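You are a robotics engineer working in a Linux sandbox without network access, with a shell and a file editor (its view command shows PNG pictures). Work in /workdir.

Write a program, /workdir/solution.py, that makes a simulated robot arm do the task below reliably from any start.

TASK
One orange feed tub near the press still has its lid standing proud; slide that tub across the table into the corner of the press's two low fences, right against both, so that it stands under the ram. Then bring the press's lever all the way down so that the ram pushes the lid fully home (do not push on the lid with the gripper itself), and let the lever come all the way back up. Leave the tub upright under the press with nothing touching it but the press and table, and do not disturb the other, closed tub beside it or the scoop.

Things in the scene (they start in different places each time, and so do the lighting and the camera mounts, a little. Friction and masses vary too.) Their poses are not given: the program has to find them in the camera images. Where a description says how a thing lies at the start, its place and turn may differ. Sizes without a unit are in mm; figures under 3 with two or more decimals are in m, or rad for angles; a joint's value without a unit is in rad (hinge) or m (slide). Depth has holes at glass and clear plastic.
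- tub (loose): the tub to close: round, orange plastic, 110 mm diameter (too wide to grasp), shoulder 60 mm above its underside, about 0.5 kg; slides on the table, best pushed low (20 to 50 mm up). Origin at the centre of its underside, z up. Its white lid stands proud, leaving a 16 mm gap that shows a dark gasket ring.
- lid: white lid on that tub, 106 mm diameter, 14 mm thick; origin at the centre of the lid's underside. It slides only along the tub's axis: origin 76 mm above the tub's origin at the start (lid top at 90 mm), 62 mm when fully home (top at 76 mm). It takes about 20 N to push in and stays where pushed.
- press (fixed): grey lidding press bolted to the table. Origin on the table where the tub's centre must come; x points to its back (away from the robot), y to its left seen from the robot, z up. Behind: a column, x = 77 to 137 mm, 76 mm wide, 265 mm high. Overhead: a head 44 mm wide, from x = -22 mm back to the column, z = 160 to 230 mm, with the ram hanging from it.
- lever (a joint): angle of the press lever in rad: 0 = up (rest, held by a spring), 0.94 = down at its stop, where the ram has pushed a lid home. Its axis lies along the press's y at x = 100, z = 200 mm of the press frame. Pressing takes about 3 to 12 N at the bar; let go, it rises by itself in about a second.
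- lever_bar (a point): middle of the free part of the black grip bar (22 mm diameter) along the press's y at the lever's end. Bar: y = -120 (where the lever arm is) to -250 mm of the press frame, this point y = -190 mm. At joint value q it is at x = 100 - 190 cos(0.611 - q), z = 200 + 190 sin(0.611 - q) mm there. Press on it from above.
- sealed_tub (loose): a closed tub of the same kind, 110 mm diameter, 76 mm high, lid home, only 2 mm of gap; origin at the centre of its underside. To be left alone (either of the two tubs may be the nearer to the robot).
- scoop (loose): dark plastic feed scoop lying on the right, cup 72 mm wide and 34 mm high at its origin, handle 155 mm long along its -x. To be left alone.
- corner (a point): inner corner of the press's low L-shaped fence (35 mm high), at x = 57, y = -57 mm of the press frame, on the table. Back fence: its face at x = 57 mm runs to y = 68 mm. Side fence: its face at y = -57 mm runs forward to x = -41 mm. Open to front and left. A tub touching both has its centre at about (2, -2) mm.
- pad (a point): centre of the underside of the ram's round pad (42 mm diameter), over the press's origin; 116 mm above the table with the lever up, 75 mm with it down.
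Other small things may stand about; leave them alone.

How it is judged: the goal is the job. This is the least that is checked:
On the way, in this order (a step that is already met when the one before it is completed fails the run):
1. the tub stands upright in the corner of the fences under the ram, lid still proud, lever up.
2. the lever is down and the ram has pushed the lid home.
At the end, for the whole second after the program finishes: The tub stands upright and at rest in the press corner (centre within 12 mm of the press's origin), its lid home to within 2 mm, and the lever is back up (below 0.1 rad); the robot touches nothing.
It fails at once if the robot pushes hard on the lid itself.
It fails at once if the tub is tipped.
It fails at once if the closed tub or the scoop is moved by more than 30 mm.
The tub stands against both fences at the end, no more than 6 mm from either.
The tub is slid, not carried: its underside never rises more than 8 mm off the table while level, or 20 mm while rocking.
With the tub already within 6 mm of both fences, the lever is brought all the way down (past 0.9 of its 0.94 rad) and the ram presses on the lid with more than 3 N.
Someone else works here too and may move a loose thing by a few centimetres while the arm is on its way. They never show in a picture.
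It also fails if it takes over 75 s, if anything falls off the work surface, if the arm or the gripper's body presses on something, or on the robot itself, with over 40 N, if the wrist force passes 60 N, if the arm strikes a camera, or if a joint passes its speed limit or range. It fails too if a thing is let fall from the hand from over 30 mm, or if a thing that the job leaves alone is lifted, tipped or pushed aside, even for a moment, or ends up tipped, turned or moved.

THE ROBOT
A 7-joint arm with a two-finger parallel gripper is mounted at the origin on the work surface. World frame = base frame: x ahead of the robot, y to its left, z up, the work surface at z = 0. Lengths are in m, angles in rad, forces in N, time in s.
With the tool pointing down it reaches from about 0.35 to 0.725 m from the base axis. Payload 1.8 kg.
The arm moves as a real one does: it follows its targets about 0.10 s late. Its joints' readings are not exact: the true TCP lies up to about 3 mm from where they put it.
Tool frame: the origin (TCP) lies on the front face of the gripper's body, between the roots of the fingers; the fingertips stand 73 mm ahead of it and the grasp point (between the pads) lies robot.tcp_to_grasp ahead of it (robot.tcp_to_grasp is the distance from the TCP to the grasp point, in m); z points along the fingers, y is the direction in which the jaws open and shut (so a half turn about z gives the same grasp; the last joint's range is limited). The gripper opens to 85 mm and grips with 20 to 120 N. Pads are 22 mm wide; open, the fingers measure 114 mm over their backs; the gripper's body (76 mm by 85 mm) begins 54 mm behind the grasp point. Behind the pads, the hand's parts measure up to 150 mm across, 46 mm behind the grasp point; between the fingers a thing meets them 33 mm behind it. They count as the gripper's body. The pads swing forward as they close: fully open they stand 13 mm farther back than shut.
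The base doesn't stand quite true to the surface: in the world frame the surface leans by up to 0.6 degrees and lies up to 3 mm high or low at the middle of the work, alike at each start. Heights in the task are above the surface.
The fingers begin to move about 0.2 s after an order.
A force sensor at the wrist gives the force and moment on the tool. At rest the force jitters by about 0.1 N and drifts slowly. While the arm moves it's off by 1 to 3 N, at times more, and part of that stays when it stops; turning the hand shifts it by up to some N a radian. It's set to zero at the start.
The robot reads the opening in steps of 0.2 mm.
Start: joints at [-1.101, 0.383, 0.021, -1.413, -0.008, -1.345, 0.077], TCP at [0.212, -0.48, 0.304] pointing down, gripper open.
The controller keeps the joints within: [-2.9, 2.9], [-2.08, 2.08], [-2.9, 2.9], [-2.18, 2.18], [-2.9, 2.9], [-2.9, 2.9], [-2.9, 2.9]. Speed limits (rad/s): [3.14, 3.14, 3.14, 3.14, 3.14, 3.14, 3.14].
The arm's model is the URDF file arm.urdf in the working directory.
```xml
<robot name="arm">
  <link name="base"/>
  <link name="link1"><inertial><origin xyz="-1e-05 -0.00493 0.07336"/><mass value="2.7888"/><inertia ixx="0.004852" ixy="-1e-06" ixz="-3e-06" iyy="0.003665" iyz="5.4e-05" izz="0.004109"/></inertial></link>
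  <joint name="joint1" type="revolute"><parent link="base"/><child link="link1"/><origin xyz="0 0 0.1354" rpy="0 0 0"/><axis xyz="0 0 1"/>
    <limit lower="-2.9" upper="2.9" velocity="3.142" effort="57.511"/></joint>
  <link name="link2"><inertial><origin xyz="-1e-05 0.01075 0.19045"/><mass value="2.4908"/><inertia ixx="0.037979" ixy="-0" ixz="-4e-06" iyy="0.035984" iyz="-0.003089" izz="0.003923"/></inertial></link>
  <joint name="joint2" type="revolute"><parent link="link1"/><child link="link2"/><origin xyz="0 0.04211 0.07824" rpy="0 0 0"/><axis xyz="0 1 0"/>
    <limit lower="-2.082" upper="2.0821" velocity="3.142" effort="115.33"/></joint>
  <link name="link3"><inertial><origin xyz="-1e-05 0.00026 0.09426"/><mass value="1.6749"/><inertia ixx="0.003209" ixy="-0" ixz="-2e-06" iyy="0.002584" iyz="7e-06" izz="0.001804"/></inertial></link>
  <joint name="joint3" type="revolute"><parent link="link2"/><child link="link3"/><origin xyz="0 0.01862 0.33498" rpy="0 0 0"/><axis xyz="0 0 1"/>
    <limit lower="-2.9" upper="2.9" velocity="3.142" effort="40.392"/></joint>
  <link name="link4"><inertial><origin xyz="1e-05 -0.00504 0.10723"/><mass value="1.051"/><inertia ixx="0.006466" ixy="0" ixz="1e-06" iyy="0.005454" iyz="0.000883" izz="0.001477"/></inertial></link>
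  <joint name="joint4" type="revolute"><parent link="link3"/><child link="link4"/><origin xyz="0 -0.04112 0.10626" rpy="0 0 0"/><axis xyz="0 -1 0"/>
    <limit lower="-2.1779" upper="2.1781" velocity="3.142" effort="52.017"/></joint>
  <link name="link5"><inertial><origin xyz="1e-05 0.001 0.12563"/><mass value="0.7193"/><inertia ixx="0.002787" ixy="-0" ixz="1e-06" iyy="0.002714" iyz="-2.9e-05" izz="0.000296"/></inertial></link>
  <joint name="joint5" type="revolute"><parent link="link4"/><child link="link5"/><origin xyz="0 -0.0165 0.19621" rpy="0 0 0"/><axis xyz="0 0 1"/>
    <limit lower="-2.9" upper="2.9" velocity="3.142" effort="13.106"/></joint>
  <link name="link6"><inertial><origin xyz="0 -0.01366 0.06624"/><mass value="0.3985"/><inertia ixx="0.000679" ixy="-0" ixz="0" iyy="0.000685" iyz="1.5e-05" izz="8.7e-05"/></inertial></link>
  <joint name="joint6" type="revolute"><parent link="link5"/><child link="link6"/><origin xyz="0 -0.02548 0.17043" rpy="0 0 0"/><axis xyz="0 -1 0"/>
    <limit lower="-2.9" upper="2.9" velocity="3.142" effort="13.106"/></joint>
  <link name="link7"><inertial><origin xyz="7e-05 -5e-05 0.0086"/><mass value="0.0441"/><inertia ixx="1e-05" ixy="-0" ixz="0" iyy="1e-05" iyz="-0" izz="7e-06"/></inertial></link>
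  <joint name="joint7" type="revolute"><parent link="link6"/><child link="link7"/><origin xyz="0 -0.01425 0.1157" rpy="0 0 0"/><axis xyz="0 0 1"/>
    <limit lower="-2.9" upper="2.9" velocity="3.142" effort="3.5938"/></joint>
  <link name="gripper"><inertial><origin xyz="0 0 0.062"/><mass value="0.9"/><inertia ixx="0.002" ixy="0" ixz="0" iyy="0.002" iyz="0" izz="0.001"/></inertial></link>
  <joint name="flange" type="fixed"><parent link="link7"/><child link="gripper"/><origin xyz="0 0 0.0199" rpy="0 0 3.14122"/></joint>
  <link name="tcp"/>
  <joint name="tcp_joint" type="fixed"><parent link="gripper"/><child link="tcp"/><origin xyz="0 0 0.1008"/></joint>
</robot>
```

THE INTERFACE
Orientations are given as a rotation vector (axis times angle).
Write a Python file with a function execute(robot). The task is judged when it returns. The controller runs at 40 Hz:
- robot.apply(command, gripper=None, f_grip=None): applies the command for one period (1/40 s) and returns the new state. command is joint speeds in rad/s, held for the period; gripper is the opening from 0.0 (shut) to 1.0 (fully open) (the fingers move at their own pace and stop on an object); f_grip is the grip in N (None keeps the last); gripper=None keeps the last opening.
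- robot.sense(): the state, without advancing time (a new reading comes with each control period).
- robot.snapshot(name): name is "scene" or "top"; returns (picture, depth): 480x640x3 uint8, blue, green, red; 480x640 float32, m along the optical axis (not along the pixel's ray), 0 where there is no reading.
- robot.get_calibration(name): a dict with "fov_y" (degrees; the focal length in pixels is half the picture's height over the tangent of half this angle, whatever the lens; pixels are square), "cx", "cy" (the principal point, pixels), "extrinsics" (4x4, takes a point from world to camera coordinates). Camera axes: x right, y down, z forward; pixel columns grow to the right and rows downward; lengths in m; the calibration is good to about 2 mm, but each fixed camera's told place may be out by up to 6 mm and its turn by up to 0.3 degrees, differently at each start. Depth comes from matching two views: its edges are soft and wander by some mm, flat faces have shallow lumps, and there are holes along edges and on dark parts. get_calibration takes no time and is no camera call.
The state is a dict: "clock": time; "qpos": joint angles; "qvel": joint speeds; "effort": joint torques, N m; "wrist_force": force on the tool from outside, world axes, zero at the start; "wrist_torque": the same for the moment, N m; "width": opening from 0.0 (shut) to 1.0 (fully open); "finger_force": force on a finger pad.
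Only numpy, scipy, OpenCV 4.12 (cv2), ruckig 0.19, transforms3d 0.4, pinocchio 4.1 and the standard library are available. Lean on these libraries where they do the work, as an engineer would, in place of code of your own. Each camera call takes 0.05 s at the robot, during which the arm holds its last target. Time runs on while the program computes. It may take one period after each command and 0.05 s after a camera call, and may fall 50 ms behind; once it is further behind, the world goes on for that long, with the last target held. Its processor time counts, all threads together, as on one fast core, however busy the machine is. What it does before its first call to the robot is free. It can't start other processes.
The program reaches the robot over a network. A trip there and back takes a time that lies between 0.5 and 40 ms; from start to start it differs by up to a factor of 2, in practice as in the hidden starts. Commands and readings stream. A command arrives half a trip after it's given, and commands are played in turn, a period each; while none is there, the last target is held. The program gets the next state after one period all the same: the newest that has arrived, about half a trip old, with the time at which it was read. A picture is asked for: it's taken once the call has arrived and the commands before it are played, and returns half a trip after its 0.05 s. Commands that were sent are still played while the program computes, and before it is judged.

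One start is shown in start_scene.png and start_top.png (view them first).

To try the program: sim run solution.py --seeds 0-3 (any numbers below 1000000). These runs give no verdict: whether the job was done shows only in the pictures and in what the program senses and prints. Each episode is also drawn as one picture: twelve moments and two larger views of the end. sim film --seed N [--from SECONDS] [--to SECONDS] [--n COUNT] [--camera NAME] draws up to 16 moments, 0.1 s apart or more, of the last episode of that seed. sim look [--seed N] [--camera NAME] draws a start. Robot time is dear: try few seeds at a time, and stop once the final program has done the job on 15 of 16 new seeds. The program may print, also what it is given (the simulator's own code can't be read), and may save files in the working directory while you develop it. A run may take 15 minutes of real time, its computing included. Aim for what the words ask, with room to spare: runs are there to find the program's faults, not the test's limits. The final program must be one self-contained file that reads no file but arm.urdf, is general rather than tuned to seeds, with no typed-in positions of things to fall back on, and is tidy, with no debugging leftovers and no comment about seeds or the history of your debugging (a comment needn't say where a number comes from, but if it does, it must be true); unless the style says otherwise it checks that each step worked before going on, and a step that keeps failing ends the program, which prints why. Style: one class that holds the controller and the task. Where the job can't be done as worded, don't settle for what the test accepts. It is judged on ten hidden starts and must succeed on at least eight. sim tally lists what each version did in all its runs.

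View /workdir/start_scene.png

View /workdir/start_top.png

```bash
cd /workdir; ls -la; sim --help; cat arm.urdf | head -5; nproc; python3 -V; pip list 2>/dev/null
```

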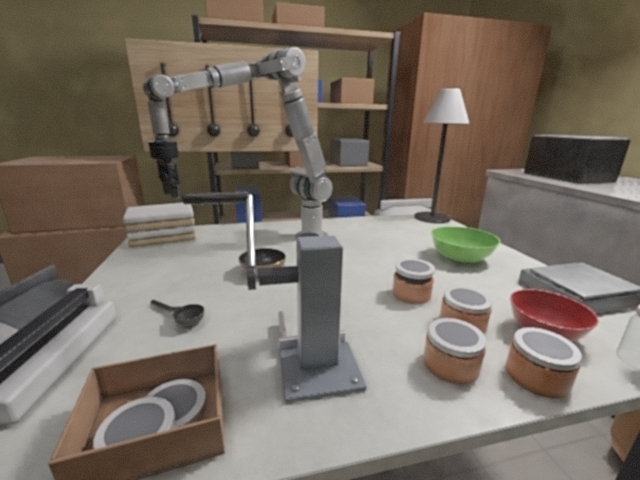

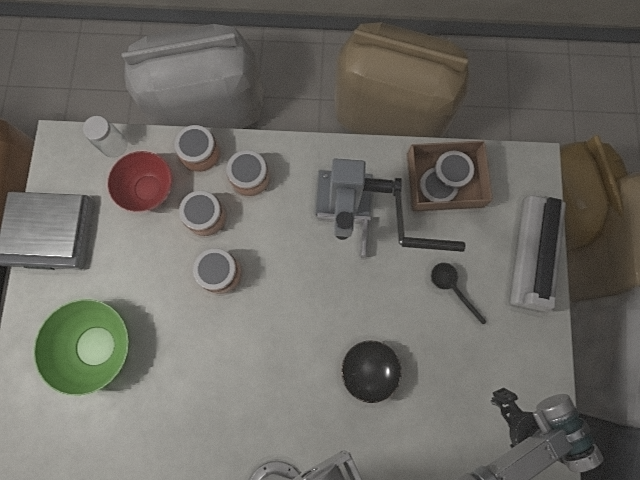

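```text
total 824
drwxr-xr-x  3 agent agent   4096 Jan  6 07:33 .
drwxr-xr-x 23 root  root    4096 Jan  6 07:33 ..
-rw-r--r--  1 agent agent   3451 Jan  1  1970 arm.urdf
drwxr-xr-x  2 agent agent   4096 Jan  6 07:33 pics
-rw-r--r--  1 agent agent 409569 Jan  1  1970 start_scene.png
-rw-r--r--  1 agent agent 415251 Jan  1  1970 start_top.png
usage: sim [-h] {run,look,film,tally} ...

positional arguments:
  {run,look,film,tally}

options:
  -h, --help            show this help message and exit
<robot name="arm">
  <link name="base"/>
  <link name="link1"><inertial><origin xyz="-1e-05 -0.00493 0.07336"/><mass value="2.7888"/><inertia ixx="0.004852" ixy="-1e-06" ixz="-3e-06" iyy="0.003665" iyz="5.4e-05" izz="0.004109"/></inertial></link>
  <joint name="joint1" type="revolute"><parent link="base"/><child link="link1"/><origin xyz="0 0 0.1354" rpy="0 0 0"/><axis xyz="0 0 1"/>
    <limit lower="-2.9" upper="2.9" velocity="3.142" effort="57.511"/></joint>
4
Python 3.13.15
```

```bash
cd /workdir; sim run --help; sim look --help; sim film --help; ls pics; for s in 1 2 3 4 5 6; do sim look --seed $s --camera top; done; ls pics
```

```text
usage: sim run [-h] [--seeds SEEDS] [--film] program

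positional arguments:
  program

options:
  -h, --help     show this help message and exit
  --seeds SEEDS
  --film
usage: sim look [-h] [--seed SEED] [--camera CAMERA]

options:
  -h, --help       show this help message and exit
  --seed SEED
  --camera CAMERA
usage: sim film [-h] [--seed SEED] [--from START] [--to STOP] [--n N]
                [--camera CAMERA]

options:
  -h, --help       show this help message and exit
  --seed SEED
  --from START
  --to STOP
  --n N
  --camera CAMERA
picture: /workdir/pics/look_1.png
picture: /workdir/pics/look_2.png
picture: /workdir/pics/look_3.png
picture: /workdir/pics/look_4.png
picture: /workdir/pics/look_5.png
picture: /workdir/pics/look_6.png
look_1.png
look_2.png
look_3.png
look_4.png
look_5.png
look_6.png
```

```bash
cd /workdir; mkdir -p data; cat > grab.py <<'E'
import numpy as np, pickle, time, os
def execute(robot):
    d={'s':robot.sense(),'t2g':robot.tcp_to_grasp}
    for c in('scene','top'):
        d[c]=[robot.snapshot(c) for _ in range(3)]; d[c+'_cal']=robot.get_calibration(c)
    n=len(os.listdir('data'))
    pickle.dump(d,open(f'data/g{n}.pkl','wb'))
    print(n,d['s'],d['t2g'],d['scene_cal'],d['top_cal'])
E
sim run grab.py --seeds 0-7; python3 -c "
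import cv2,numpy as np
im=[cv2.imread(f'pics/look_{i}.png') for i in range(1,7)]
print(im[0].shape)
cv2.imwrite('pics/m.png',np.vstack([np.hstack(im[:3]),np.hstack(im[3:])]))"
```

View /workdir/pics/m.png

```text
seed 0: ran (1.61 s)
  peaks (forces smoothed over 0.04 s; joint_speed as a share of its limit): {'wrist_N': 0.05, 'joint_speed': 0.0}
  printed:
    3 {'clock': 0.0, 'qpos': array([-1.10135484,  0.38331302,  0.0256886 , -1.41725927,  0.00370625,
           -1.34229432,  0.07558279]), 'qvel': array([-0.00467946, -0.00068015, -0.00124141, -0.00025404,  0.00510511,
            0.0022062 ,  0.00018889]), 'effort': array([-8.60410567e-02, -2.23844514e+01, -7.99239900e-01,  7.32862169e+00,
           -3.40247086e-01, -1.30841255e-02,  9.77724616e-03]), 'wrist_force': array([0., 0., 0.]), 'wrist_torque': array([-0.00193227, -0.00124986, -0.00290644]), 'finger_force': 0.0, 'width': 1.0007142857142857} 0.0539 {'fov_y': 73.98158560138927, 'cx': 321.6942135884886, 'cy': 239.36193347508163, 'extrinsics': array([[ 2.72931393e-01,  9.62033490e-01, -1.38526220e-04,
            -8.14628886e-02],
           [ 4.14242181e-01, -1.17651538e-01, -9.02530626e-01,
            -9.37565847e-02],
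           [-8.68280986e-01,  2.46271557e-01, -4.30625650e-01,
             1.34114969e+00],
           [ 0.00000000e+00,  0.00000000e+00,  0.00000000e+00,
             1.00000000e+00]])} {'fov_y': 52.47855160457929, 'cx': 323.0557875752357, 'cy': 234.64381512782148, 'extrinsics': array([[-0.02475702, -0.99968775,  0.00338923, -0.08520106],
           [-0.97592659,  0.02343344, -0.21683674,  0.64124053],
           [ 0.21668961, -0.00867587, -0.976202  ,  1.19379638],
           [ 0.        ,  0.        ,  0.        ,  1.        ]])}
seed 1: ran (1.61 s)
  peaks (forces smoothed over 0.04 s; joint_speed as a share of its limit): {'wrist_N': 0.05, 'joint_speed': 0.0}
  printed:
    2 {'clock': 0.0, 'qpos': array([-1.1013334 ,  0.38333267,  0.0256587 , -1.41728061,  0.00371231,
           -1.34223761,  0.07554042]), 'qvel': array([-0.00446742, -0.00014164,  0.0015251 ,  0.0010004 ,  0.00528713,
            0.00110553,  0.00060432]), 'effort': array([-8.46183981e-02, -2.23738655e+01, -7.94150857e-01,  7.34122305e+00,
           -3.30817273e-01, -9.01838625e-03,  9.61149895e-03]), 'wrist_force': array([0., 0., 0.]), 'wrist_torque': array([ 0.0028681 , -0.00656209,  0.00194146]), 'finger_force': 0.0, 'width': 1.0007142857142857} 0.0539 {'fov_y': 73.98158560138927, 'cx': 321.6942135884886, 'cy': 239.36193347508163, 'extrinsics': array([[ 0.31292637,  0.94977565,  0.00181747, -0.11291574],
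           [ 0.36796677, -0.11947091, -0.92213186, -0.06570927],
           [-0.87560125,  0.28922814, -0.38687147,  1.33534772],
           [ 0.        ,  0.        ,  0.        ,  1.        ]])} {'fov_y': 52.47855160457929, 'cx': 323.0557875752357, 'cy': 234.64381512782148, 'extrinsics': array([[-0.03956141, -0.99921282, -0.00293965, -0.06179223],
           [-0.97393192,  0.03921779, -0.22342468,  0.63705742],
           [ 0.22336409, -0.00597598, -0.97471676,  1.21494976],
           [ 0.        ,  0.        ,  0.        ,  1.        ]])}
seed 2: ran (1.61 s)
  peaks (forces smoothed over 0.04 s; joint_speed as a share of its limit): {'wrist_N': 0.05, 'joint_speed': 0.0}
  printed:
    0 {'clock': 0.0, 'qpos': array([-1.10130454,  0.3833334 ,  0.02567249, -1.41726127,  0.00368898,
           -1.34222041,  0.0755547 ]), 'qvel': array([-0.00232549,  0.00043691,  0.00082848, -0.00131117,  0.00510813,
            0.00036565,  0.00015609]), 'effort': array([-8.62320309e-02, -2.23835822e+01, -8.09972369e-01,  7.32850622e+00,
           -3.37346957e-01, -1.23656734e-02, -1.67311225e-03]), 'wrist_force': array([0., 0., 0.]), 'wrist_torque': array([ 0.00072232,  0.0037684 , -0.00205241]), 'finger_force': 0.0, 'width': 1.0007142857142857} 0.0539 {'fov_y': 73.98158560138927, 'cx': 321.6942135884886, 'cy': 239.36193347508163, 'extrinsics': array([[ 0.25250422,  0.96717486, -0.02853794, -0.05344696],
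           [ 0.39918066, -0.13099186, -0.90746677, -0.09665929],
           [-0.88141728,  0.21774739, -0.41915349,  1.35257903],
           [ 0.        ,  0.        ,  0.        ,  1.        ]])} {'fov_y': 52.47855160457929, 'cx': 323.0557875752357, 'cy': 234.64381512782148, 'extrinsics': array([[-0.10231614, -0.99471683,  0.00835638, -0.03714269],
           [-0.97033456,  0.09795133, -0.22103481,  0.6481255 ],
           [ 0.21904853, -0.03072392, -0.97523012,  1.21980907],
           [ 0.        ,  0.        ,  0.        ,  1.        ]])}
seed 3: ran (1.61 s)
  peaks (forces smoothed over 0.04 s; joint_speed as a share of its limit): {'wrist_N': 0.05, 'joint_speed': 0.0}
  printed:
    1 {'clock': 0.0, 'qpos': array([-1.10132534,  0.38332955,  0.02565107, -1.4172637 ,  0.00374116,
           -1.34224891,  0.07556147]), 'qvel': array([-3.08239959e-03,  7.23096348e-04, -3.26664140e-04, -9.73554719e-04,
            4.40560718e-03, -8.77427588e-04, -3.30108329e-05]), 'effort': array([-7.54845513e-02, -2.23790616e+01, -8.04445571e-01,  7.31883859e+00,
           -3.37622172e-01, -6.22133325e-03,  1.18208281e-02]), 'wrist_force': array([0., 0., 0.]), 'wrist_torque': array([-0.00190885, -0.00265364, -0.00405788]), 'finger_force': 0.0, 'width': 1.0007142857142857} 0.0539 {'fov_y': 73.98158560138927, 'cx': 321.6942135884886, 'cy': 239.36193347508163, 'extrinsics': array([[ 0.27231944,  0.96212975, -0.01218462, -0.07094915],
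           [ 0.40365857, -0.12572747, -0.90622975, -0.10144344],
           [-0.87344255,  0.24186555, -0.42260995,  1.35535092],
           [ 0.        ,  0.        ,  0.        ,  1.        ]])} {'fov_y': 52.47855160457929, 'cx': 323.0557875752357, 'cy': 234.64381512782148, 'extrinsics': array([[ 2.30045476e-02, -9.99735329e-01, -2.50200640e-04,
            -8.71629821e-02],
           [-9.81488880e-01, -2.25370873e-02, -1.90188478e-01,
             6.16634349e-01],
           [ 1.90132502e-01,  4.62076904e-03, -9.81747564e-01,
             1.23726136e+00],
           [ 0.00000000e+00,  0.00000000e+00,  0.00000000e+00,
             1.00000000e+00]])}
seed 4: ran (1.61 s)
  peaks (forces smoothed over 0.04 s; joint_speed as a share of its limit): {'wrist_N': 0.05, 'joint_speed': 0.0}
  printed:
    5 {'clock': 0.0, 'qpos': array([-1.10132835,  0.38333357,  0.02566643, -1.41724651,  0.00371678,
           -1.34225037,  0.07551494]), 'qvel': array([-3.64866262e-03, -7.23538127e-04, -7.06209680e-04,  8.79430069e-05,
            4.96174495e-03, -2.85608776e-04, -3.67704974e-05]), 'effort': array([-8.24330856e-02, -2.23921494e+01, -8.08314013e-01,  7.33044756e+00,
           -3.42437844e-01,  1.57048972e-03, -4.23755278e-03]), 'wrist_force': array([0., 0., 0.]), 'wrist_torque': array([ 0.00753718, -0.00541352,  0.00809407]), 'finger_force': 0.0, 'width': 1.0007142857142857} 0.0539 {'fov_y': 73.98158560138927, 'cx': 321.6942135884886, 'cy': 239.36193347508163, 'extrinsics': array([[ 0.27044371,  0.962574  , -0.01764889, -0.08902787],
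           [ 0.37234576, -0.12148413, -0.92010882, -0.05045048],
           [-0.88781689,  0.24226616, -0.39126497,  1.34926163],
           [ 0.        ,  0.        ,  0.        ,  1.        ]])} {'fov_y': 52.47855160457929, 'cx': 323.0557875752357, 'cy': 234.64381512782148, 'extrinsics': array([[ 0.08559848, -0.99630187,  0.00744928, -0.13122694],
           [-0.97034724, -0.08506024, -0.22625425,  0.63137471],
           [ 0.22605117,  0.01213864, -0.97403979,  1.21524205],
           [ 0.        ,  0.        ,  0.        ,  1.        ]])}
seed 5: ran (1.61 s)
  peaks (forces smoothed over 0.04 s; joint_speed as a share of its limit): {'wrist_N': 0.05, 'joint_speed': 0.0}
  printed:
    4 {'clock': 0.0, 'qpos': array([-1.10132372,  0.38331084,  0.02566086, -1.4172964 ,  0.00372085,
           -1.34227731,  0.07550844]), 'qvel': array([-0.00394064, -0.00136498,  0.00040044, -0.00027665,  0.00504477,
           -0.00182399, -0.00087749]), 'effort': array([-7.80177202e-02, -2.23947206e+01, -7.98611840e-01,  7.31396595e+00,
           -3.44348100e-01, -1.49946723e-02,  1.40972047e-02]), 'wrist_force': array([0., 0., 0.]), 'wrist_torque': array([-0.00063698,  0.00170499,  0.00273312]), 'finger_force': 0.0, 'width': 1.0007142857142857} 0.0539 {'fov_y': 73.98158560138927, 'cx': 321.6942135884886, 'cy': 239.36193347508163, 'extrinsics': array([[ 0.28165922,  0.95943522,  0.01233428, -0.08818008],
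           [ 0.39287445, -0.10358844, -0.91373908, -0.07368573],
           [-0.87539577,  0.26220886, -0.40611423,  1.34591982],
           [ 0.        ,  0.        ,  0.        ,  1.        ]])} {'fov_y': 52.47855160457929, 'cx': 323.0557875752357, 'cy': 234.64381512782148, 'extrinsics': array([[-0.10352264, -0.99462394,  0.00250725, -0.03411165],
           [-0.97173901,  0.10060242, -0.21354732,  0.636177  ],
           [ 0.21214704, -0.02454338, -0.9769295 ,  1.20800041],
           [ 0.        ,  0.        ,  0.        ,  1.        ]])}
seed 6: ran (1.6 s)
  peaks (forces smoothed over 0.04 s; joint_speed as a share of its limit): {'wrist_N': 0.05, 'joint_speed': 0.0}
  printed:
    6 {'clock': 0.0, 'qpos': array([-1.10135677,  0.38330732,  0.02566008, -1.4172729 ,  0.00368186,
           -1.34222411,  0.07554554]), 'qvel': array([-0.00313382, -0.00083705, -0.00050323,  0.0001952 ,  0.00470074,
           -0.0003742 ,  0.00010055]), 'effort': array([-7.34557020e-02, -2.23744140e+01, -7.98788128e-01,  7.33052070e+00,
           -3.49025753e-01, -6.93946612e-03,  2.22060811e-03]), 'wrist_force': array([0., 0., 0.]), 'wrist_torque': array([0.00331593, 0.0012067 , 0.00153795]), 'finger_force': 0.0, 'width': 1.0007142857142857} 0.0539 {'fov_y': 73.98158560138927, 'cx': 321.6942135884886, 'cy': 239.36193347508163, 'extrinsics': array([[ 2.96893695e-01,  9.54910320e-01, -6.43417388e-04,
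            -1.05807539e-01],
           [ 3.97986934e-01, -1.24351603e-01, -9.08924133e-01,
            -8.04732609e-02],
           [-8.68021045e-01,  2.69597773e-01, -4.16961037e-01,
             1.34105532e+00],
           [ 0.00000000e+00,  0.00000000e+00,  0.00000000e+00,
             1.00000000e+00]])} {'fov_y': 52.47855160457929, 'cx': 323.0557875752357, 'cy': 234.64381512782148, 'extrinsics': array([[ 0.02243574, -0.9997007 ,  0.009754  , -0.1156953 ],
           [-0.97937786, -0.02393702, -0.20061413,  0.63958608],
           [ 0.20078757, -0.00505193, -0.97962178,  1.21383709],
           [ 0.        ,  0.        ,  0.        ,  1.        ]])}
seed 7: ran (1.61 s)
  peaks (forces smoothed over 0.04 s; joint_speed as a share of its limit): {'wrist_N': 0.05, 'joint_speed': 0.0}
  printed:
    7 {'clock': 0.0, 'qpos': array([-1.10134891,  0.3833343 ,  0.02565552, -1.41730463,  0.00371695,
           -1.34227037,  0.07554441]), 'qvel': array([-3.16377263e-03,  4.76695424e-05,  1.14945666e-03, -1.08507335e-03,
            4.93994994e-03,  5.72148490e-04, -5.79779993e-04]), 'effort': array([-6.43197758e-02, -2.23909225e+01, -8.16394166e-01,  7.34031687e+00,
           -3.43216181e-01, -2.44650806e-02,  1.05552897e-02]), 'wrist_force': array([0., 0., 0.]), 'wrist_torque': array([-0.00404767,  0.00271067,  0.00734337]), 'finger_force': 0.0, 'width': 1.0007142857142857} 0.0539 {'fov_y': 73.98158560138927, 'cx': 321.6942135884886, 'cy': 239.36193347508163, 'extrinsics': array([[ 0.2985558 ,  0.95387035, -0.03155613, -0.08347948],
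           [ 0.36729515, -0.14535306, -0.91867664, -0.0697098 ],
           [-0.88088519,  0.26268582, -0.39374795,  1.32519206],
           [ 0.        ,  0.        ,  0.        ,  1.        ]])} {'fov_y': 52.47855160457929, 'cx': 323.0557875752357, 'cy': 234.64381512782148, 'extrinsics': array([[ 0.10410855, -0.99448731,  0.01250639, -0.14029735],
           [-0.96764471, -0.10418843, -0.22980098,  0.62617052],
           [ 0.22983718,  0.01182251, -0.97315728,  1.19563969],
           [ 0.        ,  0.        ,  0.        ,  1.        ]])}
8 run
(480, 640, 3)
```

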